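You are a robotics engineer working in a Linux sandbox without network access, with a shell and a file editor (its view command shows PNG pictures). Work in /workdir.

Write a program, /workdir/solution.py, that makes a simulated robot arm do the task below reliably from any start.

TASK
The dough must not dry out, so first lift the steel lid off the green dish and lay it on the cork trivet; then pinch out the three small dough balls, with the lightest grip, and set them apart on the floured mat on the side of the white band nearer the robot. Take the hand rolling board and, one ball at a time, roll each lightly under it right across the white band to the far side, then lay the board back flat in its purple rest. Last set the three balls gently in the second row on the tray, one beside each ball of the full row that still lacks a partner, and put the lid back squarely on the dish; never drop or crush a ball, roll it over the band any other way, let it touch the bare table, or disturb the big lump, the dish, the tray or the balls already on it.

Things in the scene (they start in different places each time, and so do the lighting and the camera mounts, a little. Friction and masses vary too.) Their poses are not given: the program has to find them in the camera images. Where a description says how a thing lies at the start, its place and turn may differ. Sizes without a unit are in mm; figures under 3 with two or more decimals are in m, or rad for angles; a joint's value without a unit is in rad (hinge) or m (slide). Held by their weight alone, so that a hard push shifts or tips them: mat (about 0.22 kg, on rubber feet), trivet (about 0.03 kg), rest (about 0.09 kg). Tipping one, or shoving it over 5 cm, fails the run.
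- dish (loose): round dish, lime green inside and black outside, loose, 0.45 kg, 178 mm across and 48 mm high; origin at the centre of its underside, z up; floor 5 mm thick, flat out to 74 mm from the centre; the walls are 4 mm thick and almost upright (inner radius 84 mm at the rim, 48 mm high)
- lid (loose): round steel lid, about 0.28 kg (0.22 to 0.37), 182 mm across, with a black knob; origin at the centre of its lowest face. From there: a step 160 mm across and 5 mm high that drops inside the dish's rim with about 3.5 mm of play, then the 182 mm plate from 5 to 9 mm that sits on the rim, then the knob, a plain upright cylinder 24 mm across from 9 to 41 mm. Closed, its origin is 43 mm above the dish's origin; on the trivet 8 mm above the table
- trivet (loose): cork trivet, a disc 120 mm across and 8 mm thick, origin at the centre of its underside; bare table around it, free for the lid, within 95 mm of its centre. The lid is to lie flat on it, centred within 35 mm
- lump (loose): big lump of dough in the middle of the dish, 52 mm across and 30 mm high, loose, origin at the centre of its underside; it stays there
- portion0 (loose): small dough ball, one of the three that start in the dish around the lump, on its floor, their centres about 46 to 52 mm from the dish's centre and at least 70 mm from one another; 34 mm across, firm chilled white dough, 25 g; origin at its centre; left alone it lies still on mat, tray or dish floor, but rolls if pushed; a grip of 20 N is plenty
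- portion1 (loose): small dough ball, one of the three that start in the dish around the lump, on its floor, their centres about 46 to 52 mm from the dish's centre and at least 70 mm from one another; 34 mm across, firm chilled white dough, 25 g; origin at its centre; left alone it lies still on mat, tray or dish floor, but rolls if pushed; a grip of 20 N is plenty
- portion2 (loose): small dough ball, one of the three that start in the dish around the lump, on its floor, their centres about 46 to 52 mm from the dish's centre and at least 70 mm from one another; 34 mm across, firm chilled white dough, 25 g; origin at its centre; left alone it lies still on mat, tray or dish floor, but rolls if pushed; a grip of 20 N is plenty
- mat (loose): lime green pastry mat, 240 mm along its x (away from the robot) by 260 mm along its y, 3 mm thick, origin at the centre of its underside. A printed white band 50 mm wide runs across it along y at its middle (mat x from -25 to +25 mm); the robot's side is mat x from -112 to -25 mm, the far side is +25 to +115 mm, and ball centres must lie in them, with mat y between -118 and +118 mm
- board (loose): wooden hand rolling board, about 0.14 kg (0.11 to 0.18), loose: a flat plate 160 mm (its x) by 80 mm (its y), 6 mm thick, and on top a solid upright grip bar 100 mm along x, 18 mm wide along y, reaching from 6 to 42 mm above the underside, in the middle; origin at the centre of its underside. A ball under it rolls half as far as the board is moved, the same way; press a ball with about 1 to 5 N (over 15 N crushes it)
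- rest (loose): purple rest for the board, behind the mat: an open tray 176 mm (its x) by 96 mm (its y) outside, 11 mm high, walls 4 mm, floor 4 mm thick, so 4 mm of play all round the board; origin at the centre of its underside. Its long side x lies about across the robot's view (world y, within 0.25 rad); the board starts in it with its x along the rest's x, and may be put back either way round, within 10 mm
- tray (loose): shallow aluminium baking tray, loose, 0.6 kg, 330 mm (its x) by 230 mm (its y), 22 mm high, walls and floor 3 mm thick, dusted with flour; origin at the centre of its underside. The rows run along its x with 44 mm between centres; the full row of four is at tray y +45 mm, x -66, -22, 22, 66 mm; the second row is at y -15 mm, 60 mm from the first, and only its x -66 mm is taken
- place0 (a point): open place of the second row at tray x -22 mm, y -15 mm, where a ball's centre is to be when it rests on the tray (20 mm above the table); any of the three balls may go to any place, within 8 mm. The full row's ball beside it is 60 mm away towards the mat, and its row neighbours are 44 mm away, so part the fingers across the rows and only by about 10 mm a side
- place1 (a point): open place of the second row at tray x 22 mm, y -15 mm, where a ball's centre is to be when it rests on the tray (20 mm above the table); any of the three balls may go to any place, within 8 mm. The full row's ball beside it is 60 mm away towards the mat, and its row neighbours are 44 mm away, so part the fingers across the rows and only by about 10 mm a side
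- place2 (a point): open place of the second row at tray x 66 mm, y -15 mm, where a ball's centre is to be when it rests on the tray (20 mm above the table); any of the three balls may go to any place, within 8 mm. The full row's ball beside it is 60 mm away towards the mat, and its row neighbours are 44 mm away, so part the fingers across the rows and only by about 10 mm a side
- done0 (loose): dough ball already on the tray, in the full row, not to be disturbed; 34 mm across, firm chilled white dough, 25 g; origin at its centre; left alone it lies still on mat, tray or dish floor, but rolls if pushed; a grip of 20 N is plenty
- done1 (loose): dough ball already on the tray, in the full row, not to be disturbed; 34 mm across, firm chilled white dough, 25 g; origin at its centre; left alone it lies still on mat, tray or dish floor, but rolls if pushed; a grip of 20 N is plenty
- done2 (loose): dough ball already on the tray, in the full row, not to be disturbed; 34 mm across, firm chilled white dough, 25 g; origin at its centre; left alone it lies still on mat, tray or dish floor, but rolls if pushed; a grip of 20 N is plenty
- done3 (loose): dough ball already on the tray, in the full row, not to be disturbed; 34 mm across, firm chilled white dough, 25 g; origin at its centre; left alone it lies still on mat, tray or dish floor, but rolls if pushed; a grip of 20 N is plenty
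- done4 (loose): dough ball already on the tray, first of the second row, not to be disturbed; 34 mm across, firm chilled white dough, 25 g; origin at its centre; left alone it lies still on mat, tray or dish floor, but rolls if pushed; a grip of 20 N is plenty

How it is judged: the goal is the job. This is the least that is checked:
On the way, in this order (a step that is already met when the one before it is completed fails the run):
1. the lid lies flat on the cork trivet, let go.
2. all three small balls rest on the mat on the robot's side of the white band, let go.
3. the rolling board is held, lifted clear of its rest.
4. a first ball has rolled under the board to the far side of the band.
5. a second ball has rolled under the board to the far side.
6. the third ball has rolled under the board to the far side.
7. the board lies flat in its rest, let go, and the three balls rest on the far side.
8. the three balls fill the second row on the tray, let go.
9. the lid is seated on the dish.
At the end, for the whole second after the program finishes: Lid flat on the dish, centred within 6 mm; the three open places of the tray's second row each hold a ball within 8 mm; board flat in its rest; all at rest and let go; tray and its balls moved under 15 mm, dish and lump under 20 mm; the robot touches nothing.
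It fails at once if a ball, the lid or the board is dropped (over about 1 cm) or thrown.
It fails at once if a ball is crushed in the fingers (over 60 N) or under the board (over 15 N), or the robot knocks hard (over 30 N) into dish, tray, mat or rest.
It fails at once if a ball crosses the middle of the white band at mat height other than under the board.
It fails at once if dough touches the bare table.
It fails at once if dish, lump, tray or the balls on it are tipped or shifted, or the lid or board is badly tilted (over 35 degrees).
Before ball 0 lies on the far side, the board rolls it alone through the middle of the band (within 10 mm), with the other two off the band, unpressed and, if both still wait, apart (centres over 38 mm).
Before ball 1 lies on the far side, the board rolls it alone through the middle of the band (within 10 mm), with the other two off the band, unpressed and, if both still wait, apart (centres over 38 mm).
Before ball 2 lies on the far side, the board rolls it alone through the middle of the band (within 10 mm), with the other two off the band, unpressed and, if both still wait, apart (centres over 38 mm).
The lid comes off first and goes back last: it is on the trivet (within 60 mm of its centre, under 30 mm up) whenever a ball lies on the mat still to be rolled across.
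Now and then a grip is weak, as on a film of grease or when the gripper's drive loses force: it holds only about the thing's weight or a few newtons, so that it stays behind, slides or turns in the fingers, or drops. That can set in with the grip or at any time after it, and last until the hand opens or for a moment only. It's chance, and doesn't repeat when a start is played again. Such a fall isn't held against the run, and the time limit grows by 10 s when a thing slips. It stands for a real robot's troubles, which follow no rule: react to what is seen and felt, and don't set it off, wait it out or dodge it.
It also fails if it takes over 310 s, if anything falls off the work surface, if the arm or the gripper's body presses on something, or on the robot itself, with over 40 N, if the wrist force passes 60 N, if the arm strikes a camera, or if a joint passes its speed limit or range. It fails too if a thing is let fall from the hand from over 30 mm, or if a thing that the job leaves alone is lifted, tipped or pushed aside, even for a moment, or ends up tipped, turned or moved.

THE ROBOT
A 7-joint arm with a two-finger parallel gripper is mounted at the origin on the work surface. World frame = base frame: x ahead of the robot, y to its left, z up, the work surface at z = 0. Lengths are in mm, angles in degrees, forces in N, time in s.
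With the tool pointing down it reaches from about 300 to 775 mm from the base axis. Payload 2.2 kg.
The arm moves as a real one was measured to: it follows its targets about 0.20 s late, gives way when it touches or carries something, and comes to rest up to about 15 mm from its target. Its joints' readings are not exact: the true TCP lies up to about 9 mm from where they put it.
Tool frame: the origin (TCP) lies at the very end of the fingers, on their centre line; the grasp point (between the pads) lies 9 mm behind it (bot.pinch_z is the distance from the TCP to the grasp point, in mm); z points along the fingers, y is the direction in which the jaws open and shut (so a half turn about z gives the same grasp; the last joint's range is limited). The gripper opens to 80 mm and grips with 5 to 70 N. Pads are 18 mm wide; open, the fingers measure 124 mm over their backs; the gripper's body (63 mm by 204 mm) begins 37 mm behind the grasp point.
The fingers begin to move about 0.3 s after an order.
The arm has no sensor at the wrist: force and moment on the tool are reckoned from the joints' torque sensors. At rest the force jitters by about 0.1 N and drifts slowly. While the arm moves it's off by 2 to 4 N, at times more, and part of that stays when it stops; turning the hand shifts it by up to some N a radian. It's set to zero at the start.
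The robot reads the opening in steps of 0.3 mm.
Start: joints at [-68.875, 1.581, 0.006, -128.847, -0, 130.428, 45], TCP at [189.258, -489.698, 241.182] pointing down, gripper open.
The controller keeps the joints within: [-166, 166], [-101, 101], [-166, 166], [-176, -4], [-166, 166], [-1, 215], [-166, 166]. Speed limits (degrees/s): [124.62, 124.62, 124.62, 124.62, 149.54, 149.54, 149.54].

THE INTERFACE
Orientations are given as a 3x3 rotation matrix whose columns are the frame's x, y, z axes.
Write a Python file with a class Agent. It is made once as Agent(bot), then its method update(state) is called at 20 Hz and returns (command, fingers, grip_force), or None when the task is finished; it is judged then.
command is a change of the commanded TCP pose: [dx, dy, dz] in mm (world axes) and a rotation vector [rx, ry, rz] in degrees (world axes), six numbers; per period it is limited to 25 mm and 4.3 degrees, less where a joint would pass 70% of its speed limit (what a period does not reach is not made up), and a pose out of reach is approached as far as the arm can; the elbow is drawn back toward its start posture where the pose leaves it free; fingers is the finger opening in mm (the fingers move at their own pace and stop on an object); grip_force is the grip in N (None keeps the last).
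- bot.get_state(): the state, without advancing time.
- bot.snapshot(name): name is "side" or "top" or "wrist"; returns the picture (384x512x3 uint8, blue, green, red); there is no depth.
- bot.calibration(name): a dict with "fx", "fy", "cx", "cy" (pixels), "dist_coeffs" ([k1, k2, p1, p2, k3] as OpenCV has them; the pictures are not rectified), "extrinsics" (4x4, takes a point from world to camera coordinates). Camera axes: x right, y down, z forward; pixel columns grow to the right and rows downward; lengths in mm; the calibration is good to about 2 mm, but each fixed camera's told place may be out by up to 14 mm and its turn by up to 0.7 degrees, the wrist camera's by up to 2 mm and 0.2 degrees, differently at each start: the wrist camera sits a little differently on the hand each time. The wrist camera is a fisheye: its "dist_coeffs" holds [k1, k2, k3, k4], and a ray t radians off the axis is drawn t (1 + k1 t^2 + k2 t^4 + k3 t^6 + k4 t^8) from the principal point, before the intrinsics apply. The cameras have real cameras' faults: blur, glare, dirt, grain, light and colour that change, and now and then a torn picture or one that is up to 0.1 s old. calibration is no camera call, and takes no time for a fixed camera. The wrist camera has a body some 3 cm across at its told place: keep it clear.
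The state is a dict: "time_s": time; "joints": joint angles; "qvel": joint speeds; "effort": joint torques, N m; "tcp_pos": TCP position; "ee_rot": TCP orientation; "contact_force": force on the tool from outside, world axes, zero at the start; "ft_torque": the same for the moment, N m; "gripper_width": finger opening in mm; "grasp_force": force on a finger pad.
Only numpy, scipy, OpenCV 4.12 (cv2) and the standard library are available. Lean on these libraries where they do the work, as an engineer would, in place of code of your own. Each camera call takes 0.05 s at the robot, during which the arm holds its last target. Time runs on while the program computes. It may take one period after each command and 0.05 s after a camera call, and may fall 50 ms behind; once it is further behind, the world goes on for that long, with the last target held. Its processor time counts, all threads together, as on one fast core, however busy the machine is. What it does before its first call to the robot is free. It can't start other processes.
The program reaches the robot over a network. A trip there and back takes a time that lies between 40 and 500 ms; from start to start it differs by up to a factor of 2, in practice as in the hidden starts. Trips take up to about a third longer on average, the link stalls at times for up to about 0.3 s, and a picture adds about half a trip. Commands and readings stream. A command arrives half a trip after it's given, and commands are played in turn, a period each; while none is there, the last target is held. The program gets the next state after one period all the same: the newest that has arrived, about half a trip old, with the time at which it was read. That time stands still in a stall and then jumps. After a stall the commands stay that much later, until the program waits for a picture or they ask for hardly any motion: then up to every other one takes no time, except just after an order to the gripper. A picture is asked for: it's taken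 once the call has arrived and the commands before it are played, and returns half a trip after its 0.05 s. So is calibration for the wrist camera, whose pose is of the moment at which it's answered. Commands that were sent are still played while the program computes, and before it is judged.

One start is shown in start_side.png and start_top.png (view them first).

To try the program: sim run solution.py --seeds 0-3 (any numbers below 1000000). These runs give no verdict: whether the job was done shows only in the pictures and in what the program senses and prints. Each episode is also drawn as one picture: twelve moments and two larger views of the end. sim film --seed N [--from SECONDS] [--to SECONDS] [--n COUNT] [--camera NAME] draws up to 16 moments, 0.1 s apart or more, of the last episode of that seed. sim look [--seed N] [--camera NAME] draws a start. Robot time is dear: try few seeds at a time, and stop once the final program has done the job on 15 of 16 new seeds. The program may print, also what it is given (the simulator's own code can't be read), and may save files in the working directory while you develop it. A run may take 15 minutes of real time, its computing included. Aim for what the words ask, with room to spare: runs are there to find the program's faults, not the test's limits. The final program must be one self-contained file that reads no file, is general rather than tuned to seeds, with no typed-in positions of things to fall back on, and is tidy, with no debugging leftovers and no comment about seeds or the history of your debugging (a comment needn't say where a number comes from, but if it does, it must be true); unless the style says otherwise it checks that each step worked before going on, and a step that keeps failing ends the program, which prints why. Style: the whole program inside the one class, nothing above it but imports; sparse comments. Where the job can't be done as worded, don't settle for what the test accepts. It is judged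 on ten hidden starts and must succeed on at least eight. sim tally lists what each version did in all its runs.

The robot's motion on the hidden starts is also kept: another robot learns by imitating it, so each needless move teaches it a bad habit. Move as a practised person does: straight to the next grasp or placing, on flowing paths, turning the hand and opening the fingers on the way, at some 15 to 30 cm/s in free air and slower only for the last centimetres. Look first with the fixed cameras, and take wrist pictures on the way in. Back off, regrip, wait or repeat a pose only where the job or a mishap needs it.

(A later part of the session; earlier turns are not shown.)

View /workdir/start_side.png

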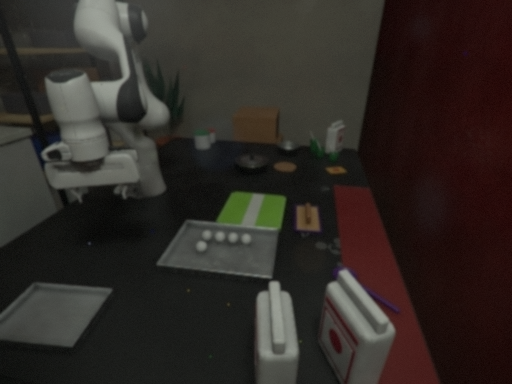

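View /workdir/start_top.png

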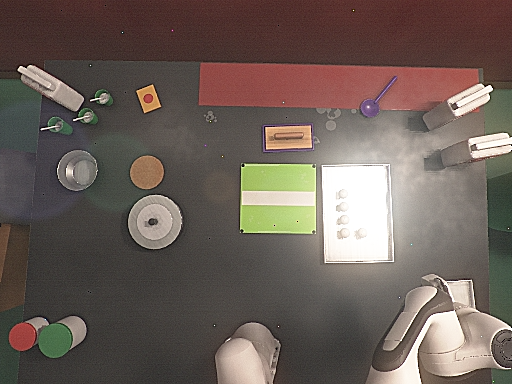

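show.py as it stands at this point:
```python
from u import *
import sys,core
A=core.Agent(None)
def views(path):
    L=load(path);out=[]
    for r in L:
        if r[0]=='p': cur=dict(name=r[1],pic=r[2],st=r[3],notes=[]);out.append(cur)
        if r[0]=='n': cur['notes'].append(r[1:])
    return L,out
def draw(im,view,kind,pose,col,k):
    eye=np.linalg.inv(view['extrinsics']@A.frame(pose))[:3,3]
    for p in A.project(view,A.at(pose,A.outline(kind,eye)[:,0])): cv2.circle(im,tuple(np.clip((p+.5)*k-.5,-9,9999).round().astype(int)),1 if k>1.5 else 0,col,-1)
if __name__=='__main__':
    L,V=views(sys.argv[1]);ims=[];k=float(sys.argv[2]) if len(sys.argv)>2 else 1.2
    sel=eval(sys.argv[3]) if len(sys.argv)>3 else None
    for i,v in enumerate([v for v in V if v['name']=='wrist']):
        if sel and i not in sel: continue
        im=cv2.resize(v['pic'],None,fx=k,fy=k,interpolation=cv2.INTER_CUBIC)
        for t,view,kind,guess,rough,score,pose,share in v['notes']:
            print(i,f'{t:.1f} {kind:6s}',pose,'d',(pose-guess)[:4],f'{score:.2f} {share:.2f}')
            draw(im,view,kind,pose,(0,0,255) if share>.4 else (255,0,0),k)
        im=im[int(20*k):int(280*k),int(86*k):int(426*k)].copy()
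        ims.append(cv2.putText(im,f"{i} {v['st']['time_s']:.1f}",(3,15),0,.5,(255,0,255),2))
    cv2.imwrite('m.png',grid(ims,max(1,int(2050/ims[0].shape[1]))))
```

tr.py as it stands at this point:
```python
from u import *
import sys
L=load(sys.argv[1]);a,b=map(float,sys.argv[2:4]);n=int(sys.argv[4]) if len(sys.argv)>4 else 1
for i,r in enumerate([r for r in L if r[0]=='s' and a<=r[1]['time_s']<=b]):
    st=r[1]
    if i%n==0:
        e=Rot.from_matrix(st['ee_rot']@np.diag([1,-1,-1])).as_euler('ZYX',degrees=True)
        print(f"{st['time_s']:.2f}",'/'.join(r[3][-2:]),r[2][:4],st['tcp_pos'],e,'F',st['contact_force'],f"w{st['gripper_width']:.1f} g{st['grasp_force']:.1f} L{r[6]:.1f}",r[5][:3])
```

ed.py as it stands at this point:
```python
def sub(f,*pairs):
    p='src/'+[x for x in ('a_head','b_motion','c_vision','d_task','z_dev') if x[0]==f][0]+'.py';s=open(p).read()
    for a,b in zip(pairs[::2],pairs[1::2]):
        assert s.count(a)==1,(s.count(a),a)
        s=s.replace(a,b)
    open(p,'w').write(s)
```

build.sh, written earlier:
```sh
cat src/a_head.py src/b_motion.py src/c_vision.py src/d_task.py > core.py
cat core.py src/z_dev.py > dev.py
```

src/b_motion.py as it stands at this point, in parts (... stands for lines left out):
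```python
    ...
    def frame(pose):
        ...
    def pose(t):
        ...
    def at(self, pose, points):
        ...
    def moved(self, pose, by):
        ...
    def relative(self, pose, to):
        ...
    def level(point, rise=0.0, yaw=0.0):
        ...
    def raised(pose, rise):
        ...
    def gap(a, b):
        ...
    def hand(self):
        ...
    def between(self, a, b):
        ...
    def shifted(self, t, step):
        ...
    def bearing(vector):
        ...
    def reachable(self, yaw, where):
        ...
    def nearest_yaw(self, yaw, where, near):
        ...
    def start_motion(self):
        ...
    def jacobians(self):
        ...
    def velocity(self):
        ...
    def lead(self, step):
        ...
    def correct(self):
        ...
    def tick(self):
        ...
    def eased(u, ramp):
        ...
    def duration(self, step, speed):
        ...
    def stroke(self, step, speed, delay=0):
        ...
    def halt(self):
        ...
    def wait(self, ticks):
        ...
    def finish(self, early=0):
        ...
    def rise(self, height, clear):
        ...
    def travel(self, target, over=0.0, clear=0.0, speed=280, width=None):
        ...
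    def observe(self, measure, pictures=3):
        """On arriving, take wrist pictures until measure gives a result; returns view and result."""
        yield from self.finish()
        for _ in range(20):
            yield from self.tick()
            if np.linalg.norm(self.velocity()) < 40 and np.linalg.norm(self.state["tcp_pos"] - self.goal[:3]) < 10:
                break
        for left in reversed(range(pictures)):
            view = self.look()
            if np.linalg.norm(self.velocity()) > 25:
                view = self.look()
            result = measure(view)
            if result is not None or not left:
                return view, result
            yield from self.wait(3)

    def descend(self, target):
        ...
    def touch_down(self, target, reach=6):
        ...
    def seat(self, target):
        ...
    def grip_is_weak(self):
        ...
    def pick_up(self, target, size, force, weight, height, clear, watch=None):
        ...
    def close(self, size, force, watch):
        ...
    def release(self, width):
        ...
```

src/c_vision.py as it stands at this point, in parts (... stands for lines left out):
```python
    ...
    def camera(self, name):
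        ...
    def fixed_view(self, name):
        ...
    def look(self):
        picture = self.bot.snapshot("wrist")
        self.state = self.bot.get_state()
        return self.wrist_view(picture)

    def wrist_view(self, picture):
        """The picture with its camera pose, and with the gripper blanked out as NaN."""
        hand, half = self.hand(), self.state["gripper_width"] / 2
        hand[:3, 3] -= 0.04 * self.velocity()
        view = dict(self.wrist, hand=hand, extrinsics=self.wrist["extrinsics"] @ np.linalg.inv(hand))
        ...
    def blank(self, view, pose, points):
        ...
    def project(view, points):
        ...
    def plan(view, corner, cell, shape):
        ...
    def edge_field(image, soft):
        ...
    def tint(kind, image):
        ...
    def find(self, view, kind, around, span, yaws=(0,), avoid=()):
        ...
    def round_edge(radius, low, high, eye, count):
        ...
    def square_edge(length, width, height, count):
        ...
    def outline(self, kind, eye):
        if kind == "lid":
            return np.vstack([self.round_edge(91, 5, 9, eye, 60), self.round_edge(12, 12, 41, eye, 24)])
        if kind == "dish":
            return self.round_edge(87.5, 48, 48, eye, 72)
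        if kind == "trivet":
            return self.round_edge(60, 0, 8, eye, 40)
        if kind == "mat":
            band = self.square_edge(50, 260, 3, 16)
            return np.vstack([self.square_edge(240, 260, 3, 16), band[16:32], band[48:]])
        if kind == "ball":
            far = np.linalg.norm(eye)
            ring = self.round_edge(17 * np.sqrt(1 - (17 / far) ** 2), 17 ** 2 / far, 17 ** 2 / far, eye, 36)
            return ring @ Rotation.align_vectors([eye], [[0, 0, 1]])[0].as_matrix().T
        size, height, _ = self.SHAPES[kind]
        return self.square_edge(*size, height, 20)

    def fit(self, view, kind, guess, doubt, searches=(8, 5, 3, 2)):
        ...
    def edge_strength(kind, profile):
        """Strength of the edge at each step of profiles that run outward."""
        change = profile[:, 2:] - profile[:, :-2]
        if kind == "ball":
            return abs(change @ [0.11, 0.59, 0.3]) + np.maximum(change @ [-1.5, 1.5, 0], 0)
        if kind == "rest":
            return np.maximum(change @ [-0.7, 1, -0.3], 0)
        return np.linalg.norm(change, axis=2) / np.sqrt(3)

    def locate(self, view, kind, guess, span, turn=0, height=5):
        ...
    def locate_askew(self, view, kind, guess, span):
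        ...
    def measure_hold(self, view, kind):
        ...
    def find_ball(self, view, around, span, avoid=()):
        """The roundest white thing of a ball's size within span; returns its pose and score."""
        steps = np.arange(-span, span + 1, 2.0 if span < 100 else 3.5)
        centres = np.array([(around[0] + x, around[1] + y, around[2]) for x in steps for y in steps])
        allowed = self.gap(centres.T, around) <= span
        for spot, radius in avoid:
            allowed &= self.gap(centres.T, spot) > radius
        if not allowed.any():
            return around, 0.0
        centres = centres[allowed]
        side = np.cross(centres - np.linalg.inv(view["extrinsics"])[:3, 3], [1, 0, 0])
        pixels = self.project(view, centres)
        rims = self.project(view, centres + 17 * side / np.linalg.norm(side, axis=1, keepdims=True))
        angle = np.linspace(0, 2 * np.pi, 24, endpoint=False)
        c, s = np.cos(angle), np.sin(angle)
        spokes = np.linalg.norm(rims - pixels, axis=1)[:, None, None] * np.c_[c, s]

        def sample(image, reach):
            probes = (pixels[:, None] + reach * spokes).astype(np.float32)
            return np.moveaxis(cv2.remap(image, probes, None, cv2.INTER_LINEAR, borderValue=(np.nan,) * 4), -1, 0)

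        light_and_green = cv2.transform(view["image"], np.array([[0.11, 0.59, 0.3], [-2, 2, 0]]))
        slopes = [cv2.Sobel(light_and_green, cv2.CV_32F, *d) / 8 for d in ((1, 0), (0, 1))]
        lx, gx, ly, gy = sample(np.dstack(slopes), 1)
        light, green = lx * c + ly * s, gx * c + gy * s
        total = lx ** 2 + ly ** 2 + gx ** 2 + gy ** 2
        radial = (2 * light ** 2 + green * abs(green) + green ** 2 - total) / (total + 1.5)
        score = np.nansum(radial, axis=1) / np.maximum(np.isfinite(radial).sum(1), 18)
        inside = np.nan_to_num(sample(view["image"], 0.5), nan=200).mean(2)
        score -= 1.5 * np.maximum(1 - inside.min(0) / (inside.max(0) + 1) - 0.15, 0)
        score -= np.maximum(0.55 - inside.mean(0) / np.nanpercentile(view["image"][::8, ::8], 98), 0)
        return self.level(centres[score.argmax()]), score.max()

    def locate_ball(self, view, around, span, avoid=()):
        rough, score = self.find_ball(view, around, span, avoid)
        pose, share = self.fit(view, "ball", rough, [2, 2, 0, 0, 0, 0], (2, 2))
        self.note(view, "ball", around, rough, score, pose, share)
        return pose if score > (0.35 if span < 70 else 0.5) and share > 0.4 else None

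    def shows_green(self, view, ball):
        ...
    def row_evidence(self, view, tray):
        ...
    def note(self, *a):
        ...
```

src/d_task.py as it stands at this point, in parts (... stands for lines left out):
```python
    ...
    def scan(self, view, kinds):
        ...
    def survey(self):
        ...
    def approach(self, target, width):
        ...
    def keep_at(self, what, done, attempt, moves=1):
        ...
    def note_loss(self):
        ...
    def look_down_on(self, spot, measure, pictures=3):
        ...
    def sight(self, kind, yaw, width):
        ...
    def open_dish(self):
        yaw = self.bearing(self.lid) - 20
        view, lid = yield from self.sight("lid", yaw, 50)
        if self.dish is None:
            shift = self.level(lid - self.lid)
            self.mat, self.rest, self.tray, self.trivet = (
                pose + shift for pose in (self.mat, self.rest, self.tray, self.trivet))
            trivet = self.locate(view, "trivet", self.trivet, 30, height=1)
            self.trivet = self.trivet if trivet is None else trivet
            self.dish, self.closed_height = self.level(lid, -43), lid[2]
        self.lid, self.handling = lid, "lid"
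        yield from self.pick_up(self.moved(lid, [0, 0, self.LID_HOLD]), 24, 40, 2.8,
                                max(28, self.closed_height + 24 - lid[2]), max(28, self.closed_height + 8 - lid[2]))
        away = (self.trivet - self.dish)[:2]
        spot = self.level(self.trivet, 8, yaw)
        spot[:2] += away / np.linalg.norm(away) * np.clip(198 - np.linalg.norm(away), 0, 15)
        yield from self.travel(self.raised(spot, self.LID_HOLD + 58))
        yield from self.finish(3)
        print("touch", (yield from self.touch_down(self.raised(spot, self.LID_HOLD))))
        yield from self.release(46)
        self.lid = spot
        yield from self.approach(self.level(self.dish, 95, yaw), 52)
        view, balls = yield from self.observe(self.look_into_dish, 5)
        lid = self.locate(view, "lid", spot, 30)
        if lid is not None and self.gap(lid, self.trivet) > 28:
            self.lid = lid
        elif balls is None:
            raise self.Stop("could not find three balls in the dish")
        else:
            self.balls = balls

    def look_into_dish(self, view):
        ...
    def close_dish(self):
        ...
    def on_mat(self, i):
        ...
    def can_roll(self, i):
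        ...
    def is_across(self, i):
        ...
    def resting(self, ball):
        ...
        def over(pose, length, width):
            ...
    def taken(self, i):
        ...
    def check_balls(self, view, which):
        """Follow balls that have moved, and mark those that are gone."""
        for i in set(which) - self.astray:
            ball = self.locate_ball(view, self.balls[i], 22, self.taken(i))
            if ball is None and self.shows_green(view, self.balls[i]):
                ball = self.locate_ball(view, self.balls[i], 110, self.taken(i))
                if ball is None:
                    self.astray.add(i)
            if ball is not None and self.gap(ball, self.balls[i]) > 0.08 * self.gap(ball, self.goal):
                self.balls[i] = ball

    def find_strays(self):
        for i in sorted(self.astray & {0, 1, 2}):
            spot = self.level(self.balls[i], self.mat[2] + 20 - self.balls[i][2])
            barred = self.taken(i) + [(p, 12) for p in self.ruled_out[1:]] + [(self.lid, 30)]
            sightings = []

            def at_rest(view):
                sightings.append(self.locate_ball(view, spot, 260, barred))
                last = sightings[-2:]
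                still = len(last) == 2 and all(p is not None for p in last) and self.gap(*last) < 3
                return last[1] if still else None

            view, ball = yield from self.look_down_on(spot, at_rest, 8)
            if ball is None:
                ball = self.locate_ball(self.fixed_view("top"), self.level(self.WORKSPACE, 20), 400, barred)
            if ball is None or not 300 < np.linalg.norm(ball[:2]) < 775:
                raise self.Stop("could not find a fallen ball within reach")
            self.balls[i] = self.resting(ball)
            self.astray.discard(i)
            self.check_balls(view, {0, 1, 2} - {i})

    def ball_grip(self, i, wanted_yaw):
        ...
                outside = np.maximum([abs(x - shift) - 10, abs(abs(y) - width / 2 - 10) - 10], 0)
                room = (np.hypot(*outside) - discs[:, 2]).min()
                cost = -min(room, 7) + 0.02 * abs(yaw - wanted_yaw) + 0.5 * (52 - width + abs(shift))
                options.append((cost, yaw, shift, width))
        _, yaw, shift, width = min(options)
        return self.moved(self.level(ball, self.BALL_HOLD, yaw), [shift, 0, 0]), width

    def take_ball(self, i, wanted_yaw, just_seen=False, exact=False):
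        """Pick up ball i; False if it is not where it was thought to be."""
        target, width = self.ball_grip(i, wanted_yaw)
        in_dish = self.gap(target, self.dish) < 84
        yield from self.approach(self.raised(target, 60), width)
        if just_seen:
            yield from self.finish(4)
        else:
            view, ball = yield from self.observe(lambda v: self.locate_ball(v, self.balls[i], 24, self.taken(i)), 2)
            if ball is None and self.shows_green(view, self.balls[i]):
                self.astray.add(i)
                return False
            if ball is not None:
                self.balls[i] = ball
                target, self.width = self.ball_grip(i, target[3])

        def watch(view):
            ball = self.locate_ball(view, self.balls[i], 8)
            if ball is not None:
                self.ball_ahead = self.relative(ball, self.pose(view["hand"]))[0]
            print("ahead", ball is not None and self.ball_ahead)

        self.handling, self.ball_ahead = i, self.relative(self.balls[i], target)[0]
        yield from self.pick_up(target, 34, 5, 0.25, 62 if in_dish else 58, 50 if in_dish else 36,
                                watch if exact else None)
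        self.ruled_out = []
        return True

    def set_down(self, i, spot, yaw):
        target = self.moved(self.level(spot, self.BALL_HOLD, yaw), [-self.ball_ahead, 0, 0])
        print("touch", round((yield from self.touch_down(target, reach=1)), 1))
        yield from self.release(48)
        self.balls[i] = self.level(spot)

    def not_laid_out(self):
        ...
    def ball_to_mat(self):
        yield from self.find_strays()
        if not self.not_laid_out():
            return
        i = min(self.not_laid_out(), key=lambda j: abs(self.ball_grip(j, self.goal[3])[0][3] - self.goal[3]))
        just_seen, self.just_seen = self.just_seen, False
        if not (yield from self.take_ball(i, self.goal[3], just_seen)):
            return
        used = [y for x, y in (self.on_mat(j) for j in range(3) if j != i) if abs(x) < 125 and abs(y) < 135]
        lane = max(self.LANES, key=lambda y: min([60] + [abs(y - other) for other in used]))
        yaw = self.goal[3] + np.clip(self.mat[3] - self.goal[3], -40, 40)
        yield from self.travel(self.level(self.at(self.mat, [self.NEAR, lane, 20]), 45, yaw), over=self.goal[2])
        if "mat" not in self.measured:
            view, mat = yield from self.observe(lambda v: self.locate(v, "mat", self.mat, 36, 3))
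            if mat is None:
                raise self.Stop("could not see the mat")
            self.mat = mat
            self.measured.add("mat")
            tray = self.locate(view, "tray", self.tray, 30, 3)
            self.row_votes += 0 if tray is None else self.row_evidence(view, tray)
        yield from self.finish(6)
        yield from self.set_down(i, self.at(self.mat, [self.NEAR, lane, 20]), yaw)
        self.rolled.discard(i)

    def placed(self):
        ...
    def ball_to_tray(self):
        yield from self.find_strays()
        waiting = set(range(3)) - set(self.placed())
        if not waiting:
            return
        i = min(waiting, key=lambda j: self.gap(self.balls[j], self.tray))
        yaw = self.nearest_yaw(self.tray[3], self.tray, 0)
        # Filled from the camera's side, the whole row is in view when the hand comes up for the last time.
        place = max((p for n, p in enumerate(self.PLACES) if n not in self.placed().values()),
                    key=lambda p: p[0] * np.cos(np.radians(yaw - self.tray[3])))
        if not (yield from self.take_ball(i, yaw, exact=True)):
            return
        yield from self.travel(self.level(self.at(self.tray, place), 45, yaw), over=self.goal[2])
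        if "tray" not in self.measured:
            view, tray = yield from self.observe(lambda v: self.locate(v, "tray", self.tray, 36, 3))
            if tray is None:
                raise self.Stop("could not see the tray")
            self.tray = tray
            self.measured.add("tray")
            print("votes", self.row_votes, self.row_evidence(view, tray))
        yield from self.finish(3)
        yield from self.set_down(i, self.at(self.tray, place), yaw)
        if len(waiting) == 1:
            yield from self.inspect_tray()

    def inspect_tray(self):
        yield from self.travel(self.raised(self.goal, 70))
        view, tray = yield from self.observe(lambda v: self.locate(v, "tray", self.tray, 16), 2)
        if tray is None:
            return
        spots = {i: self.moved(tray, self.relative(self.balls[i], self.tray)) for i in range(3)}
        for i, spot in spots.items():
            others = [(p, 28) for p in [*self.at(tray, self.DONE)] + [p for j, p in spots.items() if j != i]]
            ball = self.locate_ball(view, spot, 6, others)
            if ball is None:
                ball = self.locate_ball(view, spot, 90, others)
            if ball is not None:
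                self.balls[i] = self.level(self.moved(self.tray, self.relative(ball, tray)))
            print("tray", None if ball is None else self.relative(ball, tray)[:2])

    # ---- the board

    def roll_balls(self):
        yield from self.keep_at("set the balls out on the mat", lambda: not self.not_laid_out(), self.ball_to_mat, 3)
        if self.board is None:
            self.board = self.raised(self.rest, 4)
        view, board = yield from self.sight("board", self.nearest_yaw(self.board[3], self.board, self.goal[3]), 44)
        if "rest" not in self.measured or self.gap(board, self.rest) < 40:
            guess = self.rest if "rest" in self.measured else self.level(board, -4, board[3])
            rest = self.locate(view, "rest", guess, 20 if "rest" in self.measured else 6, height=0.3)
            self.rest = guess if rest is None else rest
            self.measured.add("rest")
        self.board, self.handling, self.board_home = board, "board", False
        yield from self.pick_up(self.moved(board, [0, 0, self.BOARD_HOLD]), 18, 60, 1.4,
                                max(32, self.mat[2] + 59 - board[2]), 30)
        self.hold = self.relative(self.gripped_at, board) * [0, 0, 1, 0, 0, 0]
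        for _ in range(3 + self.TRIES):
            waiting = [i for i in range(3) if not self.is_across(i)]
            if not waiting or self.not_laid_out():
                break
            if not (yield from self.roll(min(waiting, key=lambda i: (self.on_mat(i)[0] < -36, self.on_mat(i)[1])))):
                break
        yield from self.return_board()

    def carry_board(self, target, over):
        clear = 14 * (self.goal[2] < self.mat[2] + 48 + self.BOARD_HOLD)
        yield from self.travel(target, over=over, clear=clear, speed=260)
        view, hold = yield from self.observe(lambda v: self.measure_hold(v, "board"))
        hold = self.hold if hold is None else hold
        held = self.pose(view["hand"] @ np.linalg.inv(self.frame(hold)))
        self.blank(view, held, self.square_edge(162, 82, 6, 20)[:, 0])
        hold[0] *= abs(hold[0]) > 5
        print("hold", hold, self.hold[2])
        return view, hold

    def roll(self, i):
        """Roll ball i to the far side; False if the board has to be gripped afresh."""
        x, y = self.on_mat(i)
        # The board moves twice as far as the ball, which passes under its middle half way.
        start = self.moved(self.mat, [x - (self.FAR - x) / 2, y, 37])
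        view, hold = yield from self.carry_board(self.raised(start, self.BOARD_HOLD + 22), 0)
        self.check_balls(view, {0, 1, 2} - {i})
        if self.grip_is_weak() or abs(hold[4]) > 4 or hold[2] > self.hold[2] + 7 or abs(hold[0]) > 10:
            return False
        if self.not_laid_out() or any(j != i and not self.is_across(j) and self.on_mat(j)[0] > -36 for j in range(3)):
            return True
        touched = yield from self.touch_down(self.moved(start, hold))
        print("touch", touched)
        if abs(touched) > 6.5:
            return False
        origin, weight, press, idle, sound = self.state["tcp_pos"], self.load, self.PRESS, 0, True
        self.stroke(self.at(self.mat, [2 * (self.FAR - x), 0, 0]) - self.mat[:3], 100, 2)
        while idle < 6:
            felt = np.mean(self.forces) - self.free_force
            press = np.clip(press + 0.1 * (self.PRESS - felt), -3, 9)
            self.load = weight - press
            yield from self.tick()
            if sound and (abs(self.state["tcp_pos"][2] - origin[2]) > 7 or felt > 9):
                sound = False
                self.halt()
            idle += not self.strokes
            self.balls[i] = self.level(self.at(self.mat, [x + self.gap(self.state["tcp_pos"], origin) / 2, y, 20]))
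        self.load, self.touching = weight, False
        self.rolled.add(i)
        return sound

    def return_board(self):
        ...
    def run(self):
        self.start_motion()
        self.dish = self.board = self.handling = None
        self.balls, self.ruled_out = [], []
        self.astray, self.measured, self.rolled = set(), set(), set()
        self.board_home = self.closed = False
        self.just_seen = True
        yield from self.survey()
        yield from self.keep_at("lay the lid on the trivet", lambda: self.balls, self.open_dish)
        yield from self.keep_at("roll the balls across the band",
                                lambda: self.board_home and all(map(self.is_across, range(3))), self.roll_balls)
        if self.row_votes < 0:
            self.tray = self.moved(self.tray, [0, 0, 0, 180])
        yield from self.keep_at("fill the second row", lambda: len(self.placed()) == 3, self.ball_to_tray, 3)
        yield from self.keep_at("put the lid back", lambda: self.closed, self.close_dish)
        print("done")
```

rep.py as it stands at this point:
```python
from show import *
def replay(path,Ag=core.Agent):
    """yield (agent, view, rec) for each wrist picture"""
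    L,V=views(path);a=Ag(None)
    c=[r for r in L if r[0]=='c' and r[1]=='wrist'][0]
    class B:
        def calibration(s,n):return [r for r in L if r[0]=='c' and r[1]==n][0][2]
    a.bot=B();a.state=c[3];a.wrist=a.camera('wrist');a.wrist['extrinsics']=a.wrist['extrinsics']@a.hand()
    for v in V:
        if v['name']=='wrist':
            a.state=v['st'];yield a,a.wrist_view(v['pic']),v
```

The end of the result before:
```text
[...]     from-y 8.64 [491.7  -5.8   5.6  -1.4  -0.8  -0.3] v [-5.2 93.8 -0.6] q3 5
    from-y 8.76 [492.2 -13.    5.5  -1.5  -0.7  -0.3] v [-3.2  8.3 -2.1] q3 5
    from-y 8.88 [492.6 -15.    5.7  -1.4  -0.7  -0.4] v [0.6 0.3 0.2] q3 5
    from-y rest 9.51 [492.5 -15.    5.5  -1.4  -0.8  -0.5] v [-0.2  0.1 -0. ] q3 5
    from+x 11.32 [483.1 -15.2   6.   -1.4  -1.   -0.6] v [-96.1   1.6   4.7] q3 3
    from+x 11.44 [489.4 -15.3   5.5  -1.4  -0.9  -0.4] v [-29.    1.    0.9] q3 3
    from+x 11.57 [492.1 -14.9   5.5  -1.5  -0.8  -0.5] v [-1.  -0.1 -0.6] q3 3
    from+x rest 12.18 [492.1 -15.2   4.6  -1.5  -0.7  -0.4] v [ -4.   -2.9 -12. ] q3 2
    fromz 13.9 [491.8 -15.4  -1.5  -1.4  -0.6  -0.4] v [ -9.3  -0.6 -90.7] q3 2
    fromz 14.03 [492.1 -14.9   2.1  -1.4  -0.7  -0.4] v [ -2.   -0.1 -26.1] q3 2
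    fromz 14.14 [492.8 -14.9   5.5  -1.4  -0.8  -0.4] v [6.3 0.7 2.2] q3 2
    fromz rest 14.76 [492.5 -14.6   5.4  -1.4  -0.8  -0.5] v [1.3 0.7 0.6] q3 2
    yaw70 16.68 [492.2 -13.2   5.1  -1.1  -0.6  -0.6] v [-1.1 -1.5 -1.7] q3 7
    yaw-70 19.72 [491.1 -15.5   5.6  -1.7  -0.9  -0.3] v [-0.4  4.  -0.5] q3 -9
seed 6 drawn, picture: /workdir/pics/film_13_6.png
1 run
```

```bash
cd /workdir; cat > t3.py <<'E'
from rep import *
import sys
L=load(sys.argv[1]);prev=None;i=0
for r in L:
    if r[0]=='s':prev=r[1]
    if r[0]=='p' and r[1]=='wrist':
        A.state=prev;v0=A.velocity();A.state=r[3]
        print(i,round(r[3]['time_s'],2),'dt %.2f'%(r[3]['time_s']-prev['time_s']),'dp',r[3]['tcp_pos']-prev['tcp_pos'],v0,A.velocity());prev=r[3];i+=1
E
python3 t3.py d/r17180579.pkl;  python3 show.py d/r17180579.pkl 2 "range(10,15)"; python3 tr.py d/r17180579.pkl 65 69 2 | cut -c1-130
```

```text
0 4.42 dt 0.17 dp [-1.   3.2 -2.9] [ -4.9  33.9 -46.9] [-3.1 16.2 -0.8]
1 11.89 dt 0.17 dp [-3.3 -1.4 -1.1] [-41.  -14.5  -4.1] [-8.6 -4.8 -6.4]
2 16.72 dt 0.18 dp [ 0.4 -1.  -3.3] [  6.  -26.7 -34.1] [ 1.6  5.1 -7.1]
3 21.61 dt 0.30 dp [ 0.2  3.4 -0.1] [-11.1  44.3  -6.4] [ 5.9 -4.2  0.3]
4 29.39 dt 0.18 dp [-1.5  5.4 -0. ] [-12.1  48.9  -3. ] [-4.3 12.4  1.4]
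5 36.31 dt 0.18 dp [ 3.4 -0.6  0.9] [ 38.9 -11.8  -3.1] [ 8.5 -0.9 12.7]
6 40.48 dt 0.17 dp [-3.5 -2.2 -0.9] [-39.7  -8.   -4.7] [ -9.2 -12.8  -3.7]
7 46.72 dt 0.34 dp [-4.9  1.3 -1.4] [-49.4  16.3  -3.4] [-0.4  2.  -0.2]
8 52.64 dt 0.17 dp [-3.5  0.3 -1. ] [-42.1   9.9  -4.2] [-7.5 -1.3 -3.9]
9 58.77 dt 0.17 dp [ 2.8 -1.4 -4.1] [ 34.7 -21.6 -41.6] [ 4.1 -2.  -6.8]
10 63.23 dt 0.17 dp [-3.1 -0.4 -0.2] [-35.  -13.    0.8] [-8.8 -1.4 -2.5]
11 64.61 dt 0.17 dp [0.4 0.  0.1] [ 2.5  1.2 -0. ] [ 0.6 -1.6  0.7]
12 66.78 dt 0.16 dp [ 1.  -3.3 -1.3] [  9.2 -47.4 -19.8] [ 6.8 -3.3  1.4]
13 71.21 dt 0.33 dp [-0.1  2.7 -0.4] [-2.6 44.8 -4.8] [-0.2 -0.1 -0.9]
14 72.58 dt 0.17 dp [0.2 0.8 0.1] [2.3 4.7 1. ] [0.4 2.3 0.1]
15 79.12 dt 0.17 dp [0.6 2.7 0.5] [-4.1 40.8 -0.6] [11.2  0.6  7.5]
16 80.48 dt 0.17 dp [0.  0.1 0. ] [1.4 1.4 0.6] [0.1 0.7 0.2]
17 85.86 dt 0.17 dp [-0.4  0.2  4.2] [-2.8  2.7 69.2] [-3.7  1.8 -4.4]
18 89.22 dt 0.17 dp [ 1.3  3.2 -0.3] [ 7.7 46.2 -9.8] [7.  2.3 4.8]
19 93.24 dt 0.38 dp [-5.  -2.4 -1.8] [-51.6 -16.8  -2.4] [-1.4 -0.6 -1.5]
20 98.05 dt 0.17 dp [1.  0.7 4.2] [12.   8.1 62.2] [2.5 1.7 1.6]
10 63.2 ball   [543.  -89.8  24.4   0.    0.    0. ] d [-18.8  -6.5   0.    0. ] 0.52 0.64
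11 64.6 ball   [544.  -88.4  24.4   0.    0.    0. ] d [1.  1.5 0.  0. ] 0.78 0.88
12 66.8 tray   [ 515.9 -295.6    5.     1.6    0.    -0. ] d [-10.7 -12.4   2.3   0.8] 0.48 0.95
13 71.2 ball   [543.6 -18.7  24.4   0.    0.    0. ] d [-1.4 -1.4  0.   0. ] 0.66 0.83
14 72.6 ball   [543.2 -17.3  24.4   0.    0.    0. ] d [-0.4  1.4  0.   0. ] 0.74 0.96
65.02 take_ball/pick_up [543.  -89.8  25.6 -14.2] [543.2 -89.2  17.2] [-13.9  -0.1   0.2] F [-4.2 -0.1  0.5] w33.4 g5.0 L0.2 [-0.4
65.12 take_ball/pick_up [543.  -89.8  40.9 -14.2] [543.3 -89.3  17.4] [-14.   -0.1  -0. ] F [-4.6 -0.  -0.1] w33.4 g5.0 L0.2 [-0.4
65.21 travel/wait [543.2 -90.4  58.2 -14.1] [543.9 -89.   20.5] [-14.   -0.1  -0.2] F [-3.7 -0.6 -1.6] w33.4 g5.0 L0.2 [-0.5  0.7 
65.31 observe/finish [544.1 -94.2  70.1 -13.9] [544.5 -88.2  30.3] [-14.   -0.1  -0.2] F [-4.2 -0.3 -3. ] w33.4 g5.0 L0.2 [-0.7  0
65.41 observe/finish [ 546.4 -103.6   74.2  -13.2] [544.8 -87.9  45.7] [-14.   -0.   -0.1] F [-3.2  0.  -2. ] w33.4 g5.0 L0.2 [-0.
65.51 observe/finish [ 550.2 -119.7   74.4  -12. ] [545.3 -89.8  61.5] [-13.8   0.   -0.1] F [-3.6  0.1 -0.1] w33.4 g5.0 L0.2 [-0.
65.61 observe/finish [ 555.5 -141.6   74.4  -10.4] [546.5 -97.1  71.8] [-13.4  -0.1  -0. ] F [-4.2  1.1  1. ] w33.4 g5.0 L0.2 [-1.
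65.71 observe/finish [ 561.6 -167.1   74.4   -8.6] [ 549.4 -110.9   75.4] [-12.6  -0.2  -0.1] F [-3.5  0.8  0.5] w33.4 g5.0 L0.2 [
65.81 observe/finish [ 568.  -193.5   74.4   -6.7] [ 553.3 -129.8   76.7] [-11.3  -0.2  -0.1] F [-4.7  0.1 -0.6] w33.4 g5.0 L0.2 [
65.91 observe/finish [ 574.3 -220.    74.4   -4.8] [ 558.6 -152.3   77. ] [-9.7 -0.2 -0.1] F [-4.6  0.6  0.2] w33.4 g5.0 L0.2 [-1.
66.01 observe/finish [ 580.5 -245.5   74.4   -2.9] [ 564.5 -176.8   76.8] [-7.9 -0.2  0.1] F [-5.4  0.1 -0.5] w33.4 g5.0 L0.2 [-1.
66.11 observe/finish [ 585.7 -267.4   74.3   -1.3] [ 570.8 -202.2   76.4] [-6.1 -0.2  0.3] F [-4.8  0.5 -1.2] w33.4 g5.0 L0.2 [-1.
66.21 observe/finish [ 589.6 -283.5   72.6   -0.2] [ 577.1 -227.6   76.1] [-4.4 -0.3  0.5] F [-4.4 -0.  -0.9] w33.4 g5.0 L0.2 [-1.
66.31 observe/finish [ 591.8 -292.9   69.4    0.5] [ 582.6 -251.3   75.6] [-2.7 -0.3  0.7] F [-3.8 -0.1 -0.2] w33.4 g5.0 L0.2 [-1.
66.41 observe/finish [ 592.8 -296.7   67.8    0.8] [ 586.5 -271.    74.3] [-1.4 -0.3  0.7] F [-3.2 -1.3  0. ] w33.4 g5.0 L0.2 [-1.
66.51 observe/finish [ 592.9 -297.3   67.7    0.8] [ 589.1 -284.9   71.6] [-0.6 -0.4  0.7] F [-4.1 -0.6  0.3] w33.4 g5.0 L0.2 [-1.
66.62 ball_to_tray/observe [ 592.9 -297.3   67.7    0.8] [ 590.6 -293.2   68.7] [-0.  -0.4  0.7] F [-3.3 -1.1  0.3] w33.4 g5.0 L0.
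66.83 set_down/touch_down [ 591.9 -298.3   67.5    0.8] [ 591.9 -296.6   67.5] [ 0.5 -0.3  0.4] F [-3.8 -0.1 -0.2] w33.4 g5.0 L0.2
66.92 set_down/touch_down [ 587.2 -303.    63.9    0.8] [ 592.5 -296.5   68. ] [ 0.6 -0.3  0.3] F [-3.5 -0.1 -0.2] w33.4 g5.0 L0.2
67.03 set_down/touch_down [ 582.5 -307.7   54.3    0.8] [ 592.2 -297.2   68. ] [ 0.8 -0.2  0.2] F [-2.7  0.2 -0.2] w33.4 g5.0 L0.2
67.13 set_down/touch_down [ 581.5 -308.7   42.2    0.8] [ 589.1 -299.8   66.2] [ 0.7 -0.   0.1] F [-2.6  0.   0.7] w33.4 g5.0 L0.2
67.22 set_down/touch_down [ 581.5 -308.7   31.3    0.8] [ 584.9 -303.8   61. ] [0.7 0.  0.1] F [-2.2 -1.   0.9] w33.4 g5.0 L0.2 [-
67.33 set_down/touch_down [ 581.5 -308.7   25.4    0.8] [ 582.3 -306.9   51.7] [ 0.6 -0.1  0.2] F [-3.  -1.   1.6] w33.4 g5.0 L0.2
67.43 set_down/touch_down [ 581.5 -308.7   23.1    0.8] [ 581.4 -308.    39.8] [ 0.5 -0.2  0.3] F [-2.8 -0.1  0.3] w33.4 g5.0 L0.2
67.53 set_down/touch_down [ 581.5 -308.7   21.2    0.8] [ 581.3 -308.2   31.4] [ 0.5 -0.3  0.3] F [-3.3  0.4 -0.2] w33.4 g5.0 L0.2
67.63 set_down/touch_down [ 581.5 -308.7   19.7    0.8] [ 581.3 -307.9   25.3] [ 0.5 -0.3  0.3] F [-3.3  0.3 -0.4] w33.4 g5.0 L0.2
67.72 set_down/touch_down [ 581.5 -308.7   18.3    0.8] [ 581.3 -307.6   22.4] [ 0.5 -0.3  0.4] F [-3.   0.2 -0.1] w33.4 g5.0 L0.2
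67.83 set_down/touch_down [ 581.5 -308.7   16.9    0.8] [ 581.5 -307.4   20.8] [ 0.6 -0.3  0.4] F [-3.   0.4  0.5] w33.4 g5.0 L0.2
67.92 set_down/touch_down [ 581.5 -308.7   15.5    0.8] [ 581.6 -307.6   19.7] [ 0.7 -0.2  0.3] F [-3.   0.8  0.7] w33.4 g5.0 L0.2
68.03 set_down/touch_down [ 581.5 -308.7   14.1    0.8] [ 581.6 -307.8   18.7] [ 0.8 -0.2  0.2] F [-3.1  0.8  0.9] w33.4 g5.0 L0.2
68.12 set_down/touch_down [ 581.5 -308.7   12.7    0.8] [ 581.6 -308.    17.6] [ 1.  -0.1  0.1] F [-3.6  1.8  3.8] w33.4 g5.0 L0.2
68.22 set_down/release [ 581.5 -308.7   16.6    0.8] [ 582.  -308.3   17.7] [ 1.  -0.2  0. ] F [-3.4  1.2  2.1] w33.4 g5.0 L0.0 [-
68.33 set_down/release [ 581.5 -308.7   16.6    0.8] [ 582.2 -308.5   17.7] [ 1.1 -0.2 -0. ] F [-3.5  1.3  2.2] w33.4 g5.0 L0.0 [-
68.42 set_down/release [ 581.5 -308.7   16.6    0.8] [ 582.3 -308.8   18.2] [ 1.1 -0.2 -0.1] F [-3.3  1.   0.4] w33.4 g5.0 L0.0 [-
68.51 set_down/release [ 581.5 -308.7   16.6    0.8] [ 582.  -308.8   18. ] [ 1.2 -0.1 -0.1] F [-3.3  1.1  0.3] w33.4 g5.0 L0.0 [-
68.51 set_down/release [ 581.5 -308.7   16.6    0.8] [ 582.  -308.8   18. ] [ 1.2 -0.1 -0.1] F [-3.3  1.1  0.3] w33.4 g5.0 L0.0 [-
68.72 travel/wait [ 581.5 -308.7   16.8    0.8] [ 581.9 -309.    18. ] [ 1.3 -0.1 -0.1] F [-3.5  1.1  0.6] w46.6 g0.0 L0.0 [-0.9 -
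68.83 travel/wait [ 581.5 -308.7   21.     0.8] [ 581.9 -309.1   18. ] [ 1.3 -0.1 -0.1] F [-3.6  1.2  0.7] w47.9 g0.0 L0.0 [-0.9 -
68.92 travel/wait [ 581.5 -308.7   33.3    0.8] [ 581.9 -309.1   18. ] [ 1.3 -0.1 -0.1] F [-3.5  1.2  0.5] w47.9 g0.0 L0.0 [-0.9 -
```

```bash
cd /workdir; python3 - <<'E'
from ed import sub
sub('b','''            if np.linalg.norm(self.velocity()) < 40 and np.linalg.norm(self.state["tcp_pos"] - self.goal[:3]) < 10:
''','''            if np.linalg.norm(self.velocity()) < 20 and np.linalg.norm(self.state["tcp_pos"] - self.goal[:3]) < 10:
''','''            if np.linalg.norm(self.velocity()) > 25:
''','''            if view["drift"] > 2.5:
''')
sub('c','''        picture = self.bot.snapshot("wrist")
        self.state = self.bot.get_state()
        return self.wrist_view(picture)

    def wrist_view(self, picture):
        """The picture with its camera pose, and with the gripper blanked out as NaN."""
        hand, half = self.hand(), self.state["gripper_width"] / 2
        hand[:3, 3] -= 0.04 * self.velocity()
''','''        before = self.hand()
        picture = self.bot.snapshot("wrist")
        self.state = self.bot.get_state()
        drift = self.between(before, self.hand())
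        return dict(self.wrist_view(picture, self.shifted(before, drift / 2)), drift=np.linalg.norm(drift[:3]))

    def wrist_view(self, picture, hand):
        """The picture with its camera pose, and with the gripper blanked out as NaN."""
        half = self.state["gripper_width"] / 2
''','''        if kind == "rest":
            return np.max''','''        if kind == "dish":
            return np.maximum(change @ [0.5, -1, 0], 0)
        if kind == "rest":
            return np.max''',"round_edge(87.5,","round_edge(88.5,",
'''        return self.level(centres[score.argmax()]), score.max()
''','''        best = (score - 0.1 * self.gap(centres.T, around) / span).argmax()
        return self.level(centres[best]), score[best]
''',"def locate_ball(self, view, around, span, avoid=()):","def locate_ball(self, view, around, span, avoid=(), sure=0.33):",
"score > (0.35 if span < 70 else 0.5) and","score > sure and")
sub('a',"(175,)","(177,)")
sub('d',"self.balls[i], 22, self.taken(i))","self.balls[i], 22, self.taken(i), 0.6)","self.balls[i], 110, self.taken(i))","self.balls[i], 110, self.taken(i), 0.6)",
"spot, 260, barred)","spot, 260, barred, 0.5)","400, barred)","400, barred, 0.5)","spot, 6, others)","spot, 12, others)","spot, 90, others)","spot, 90, others, 0.6)")
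E
sed -i "s/a.wrist_view(v\['pic'\])/a.wrist_view(v['pic'],v['notes'][0][1]['hand'] if v['notes'] else a.hand())/" rep.py
sh build.sh; cat > t4.py <<'E'
from rep import *
import glob
for f in sorted(glob.glob('d/r1[67]*.pkl')):
  try:
    o=[]
    for i,(a,view,v) in enumerate(replay(f)):
        for n in v['notes']:
            if n[2]=='lid' and i==0:o.append(f'lid {n[6][:3]-[0,0,43]}')
            if n[2]=='dish':
                if n[5]==0:
                    a.blank(view,v['notes'][0][6],a.round_edge(93,9,9,(0,0),40)[:,0])
                    p,s=a.fit(view,'dish',d,[6,6,.5,0,0,0],(6,4,3,2))
                else: p,s=a.fit(view,'dish',n[4],[6,6,5,0,0,0]);d=p
                o.append(f'dish{i} {p[:3]} {s:.2f}')
            if n[2]=='lid' and i>10 and n[5] and n[6][2]>30:o.append(f'end {n[6][:3]-[0,0,43]}')
    print(f,*o)
  except Exception as e:print(f,repr(e))
E
python3 t4.py
```

```text
d/r16092910.pkl lid [411.1 279.7   1.6] dish1 [409.7 280.    2.3] 0.80 dish3 [408.7 279.5   4.5] 1.00
d/r16226112.pkl lid [411.  279.8   1.9] dish1 [409.4 280.5   3.9] 1.00 dish3 [404.5 277.8 -12.1] 0.24 dish4 [411.9 281.4   3.7] 1.00 end [410.7 277.8   1.3]
d/r16809924.pkl lid [410.1 294.8   2. ] dish1 [407.5 294.5   2.7] 0.98
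d/r16810013.pkl lid [377.5 263.8   1.8] dish1 [377.4 264.3   4. ] 1.00
d/r16810342.pkl lid [385.3 265.9   0.5] dish1 [384.3 266.3   2.3] 1.00
d/r17180489.pkl
d/r17180490.pkl lid [427.8 300.5  -0.1] dish1 [426.9 300.3   2.2] 1.00
d/r17180579.pkl lid [383.3 276.2   2.7] dish1 [382.7 275.8   4.2] 1.00 dish19 [383.1 274.5   4.1] 1.00 end [382.6 271.4   3.5]
d/r17388142.pkl
```

```bash
cd /workdir; python3 - <<'E'
from ed import sub
s=open('src/d_task.py').read()
a=s.index('    def take_ball');b=s.index('    def set_down')
s=s[:a]+'''    def sight_ball(self, i, yaw):
        """Hover over ball i and measure it; if glare hides it, its last known place stands."""
        target, width = self.ball_grip(i, yaw)
        yield from self.approach(self.raised(target, 60), width)
        if self.just_seen:
            self.just_seen = False
            yield from self.finish(4)
            return None
        view, ball = yield from self.observe(lambda v: self.locate_ball(v, self.balls[i], 22, self.taken(i)), 2)
        if ball is not None:
            self.balls[i] = ball
        elif self.shows_green(view, self.balls[i]):
            self.astray.add(i)
        return view

    def take_ball(self, i, exact=False):
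        def note_offset(view):
            ball = self.locate_ball(view, self.balls[i], 8)
            if ball is not None:
                self.ball_ahead = self.relative(ball, self.pose(view["hand"]))[0]

        target, self.width = self.ball_grip(i, self.goal[3])
        self.handling, self.ball_ahead = i, self.relative(self.balls[i], target)[0]
        height, clear = (62, 50) if self.gap(target, self.dish) < 84 else (58, 36)
        yield from self.pick_up(target, 34, 5, 0.25, height, clear, note_offset if exact else None)
        self.ruled_out = []

'''+s[b:]
open('src/d_task.py','w').write(s)
sub('d','''        just_seen, self.just_seen = self.just_seen, False
        if not (yield from self.take_ball(i, self.goal[3], just_seen)):
            return
''','''        yield from self.sight_ball(i, self.goal[3])
        if i in self.astray or i not in self.not_laid_out():
            return
        yield from self.take_ball(i)
''','''        if not (yield from self.take_ball(i, yaw, exact=True)):
            return
''','''        view = yield from self.sight_ball(i, yaw)
        if not self.serving:
            self.check_balls(view, waiting - {i})
            if not all(map(self.is_across, range(3))):
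                yield from self.roll_all()
                return
        if i in self.astray or i in self.placed():
            return
        self.serving = True
        yield from self.take_ball(i, exact=True)
''','''        yield from self.keep_at("roll the balls across the band",
                                lambda: self.board_home and all(map(self.is_across, range(3))), self.roll_balls)
''','''        yield from self.roll_all()
''','''    def roll_balls(self):
''','''    def roll_all(self):
        yield from self.keep_at("roll the balls across the band",
                                lambda: self.board_home and all(map(self.is_across, range(3))), self.roll_balls)

    def roll_balls(self):
''',"self.board_home = self.closed = False","self.board_home = self.serving = self.closed = False",
'print("touch", (yield from self.touch_down(self.raised(spot, self.LID_HOLD))))','print("touch", round((yield from self.touch_down(self.raised(spot, self.LID_HOLD))), 1))',
'print("touch", touched)','print("btouch", round(touched, 1))','        print("hold", hold, self.hold[2])\n','')
E
cat > go.sh <<'E'
sh build.sh; sim run ${2:-dev.py} --seeds $1 | tee last.txt | grep -v "^seed.*drawn" | sed 's/peaks (forces.*limit)://; s/printed://; s/ of it while the program computed//' | awk '/^seed/{printf "\n\n"} {sub(/^ +/,"");printf "%s | ", $0}'; echo
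E
sh go.sh 8-11
```

```text


seed 8: ran (100.38 s, 0.47 s) | {'wrist_N': 4.78, 'joint_speed': 0.52} |  | LOG d/r17519192.pkl | [457.   96.9   0.    0.4   0.    0. ] [694.  104.7   0.   78.    0.    0. ] [580. 380.   0.   0.   0.   0.] [ 519.5 -283.     0.    51.8    0.     0. ] [409. 336.  43.   0.   0.   0.] 0.5560942 [] | touch -1.9 | touch -1.6 | touch -1.5 | touch -1.3 | raw [-1.1 -0.2 16.4  0.1 -0.8 -0. ] | btouch -0.2 | raw [-1.1 -0.3 16.1  0.1 -0.8 -0. ] | btouch -0.2 | raw [-1.  -0.3 16.3 -0.1 -0.3  0. ] | btouch 0.3 | raw [-1.2 -0.3 16.2 -0.2 -0.6  0. ] | seat -2.3 | votes 1.0452784 0.0 | touch -0.7 | touch -1.3 | touch -1.2 | tray [-23.4 -15.4] | tray [ 64.2 -13. ] | tray [ 20.5 -14.4] | raw [-3.4  0.4 17.  -0.  -1.3  0. ] | hold [-3.4  0.4 16.8 -0.   0.   0. ] [ 0.5 -1.2  0.1  0.   0.   0. ] 1.0 | seat 3.7 | lid [-2.5  0.6  0.6  0.   0.   0. ] True | done | 

seed 9: ran (101.99 s, 0.45 s) | {'wrist_N': 3.95, 'joint_speed': 0.56} |  | LOG d/r17519988.pkl | [444.7  43.5   0.    2.6   0.    0. ] [648.5  12.4   0.   90.    0.    0. ] [604. 416.   0.   0.   0.   0.] [ 533.4 -343.7    0.    53.2    0.     0. ] [400. 312.  43.   0.   0.   0.] 0.5796283 [] | touch 1.2 | touch -1.6 | touch -1.6 | touch -1.5 | raw [ 0.3  0.5 13.2 -0.1  0.3 -0. ] | btouch -3.7 | raw [ 0.4  0.1 12.9  1.2 -2.1 -0. ] | btouch -3.6 | raw [ 0.8 -0.6 11.3  0.9 -0.9 -0. ] | btouch -3.4 | raw [ 0.4  0.9 13.6  0.   0.7  0. ] | seat -4.5 | votes 0.7061088 0.0 | touch 0.5 | touch 0.2 | touch -0.2 | tray [ 63.7 -18.6] | tray [ 20.3 -19.2] | tray [-23.5 -20.5] | raw [-2.7  2.1 16.7 -0.  -0.7  0. ] | hold [-2.7  2.1 17.  -0.   0.   0. ] [0.1 1.4 0.  0.  0.  0. ] 1.0 | seat 1.0 | lid [ 0.9 -1.2  0.7  0.   0.   0. ] True | done | 

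seed 10: ran (101.7 s, 0.52 s) | {'wrist_N': 4.52, 'joint_speed': 0.56} |  | LOG d/r17519954.pkl | [454.7 -42.1   0.   -1.5   0.    0. ] [688.6 -81.3   0.   99.    0.    0. ] [604. 384.   0.   0.   0.   0.] [ 464.4 -327.3    0.     4.4    0.     0. ] [415. 264.  43.   0.   0.   0.] 0.78168 [] | touch 1.0 | touch -1.7 | weak grip, taking it afresh | touch -1.3 | touch -0.5 | raw [ 1.3 -1.3 14.3  0.   1.2  0. ] | btouch -4.6 | raw [ 1.3 -1.3 14.3  0.1  1.3  0. ] | btouch -4.6 | raw [ 1.3 -1.3 14.3  0.1  1.2  0. ] | btouch -4.5 | raw [ 1.3 -1.3 15.4  0.2  1.8  0. ] | seat -3.6 | votes 1.1977271 0.0 | touch 1.8 | touch 1.4 | touch 0.1 | tray [-22.8 -21.1] | tray [ 21.2 -19.7] | tray [ 67.7 -15. ] | raw [ 2.7 -2.2 16.5 -0.   0.8 -0. ] | hold [ 2.7 -2.2 17.2 -0.   0.  -0. ] [ 1.2 -1.6 -1.5  0.   0.   0. ] 1.0 | seat 0.3 | lid [ 1.  -1.6 -0.2 -0.   0.   0. ] True | done | 

seed 11: ran (103.16 s, 0.46 s) | {'wrist_N': 3.84, 'joint_speed': 0.56} |  | LOG d/r17519731.pkl | [453.  -44.1   0.   -2.3   0.    0. ] [683.8 -77.7   0.   99.    0.    0. ] [592. 296.   0.   0.   0.   0.] [ 490.8 -401.3    0.   -85.7    0.     0. ] [373. 249.  43.   0.   0.   0.] 0.434482 [] | touch 0.6 | touch -0.3 | touch -1.5 | weak grip, taking it afresh | touch -1.5 | raw [-3.   0.7 13.6  0.1 -0.8 -0. ] | btouch -3.0 | raw [-3.1  0.6 13.4  0.1 -1.  -0. ] | btouch -3.1 | raw [-2.8  0.7 13.4 -0.1 -0.1  0. ] | btouch -3.0 | raw [-2.9  0.4 12.9  0.1 -1.2 -0. ] | seat -4.3 | votes 0.5971837 0.0 | touch 0.5 | touch -0.1 | touch -1.4 | tray [-22.3 -19.1] | tray [ 21.2 -17.6] | tray [ 66.1 -16.9] | raw [ 3.   0.1 16.3 -0.   1.7 -0. ] | hold [ 3.   0.1 17.1 -0.   0.  -0. ] [ 0.5  0.  -0.2  0.   0.   0. ] 1.0 | seat 2.3 | lid [ 1.2 -2.6  2.5  0.   0.   0. ] True | done | 4 run |
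```

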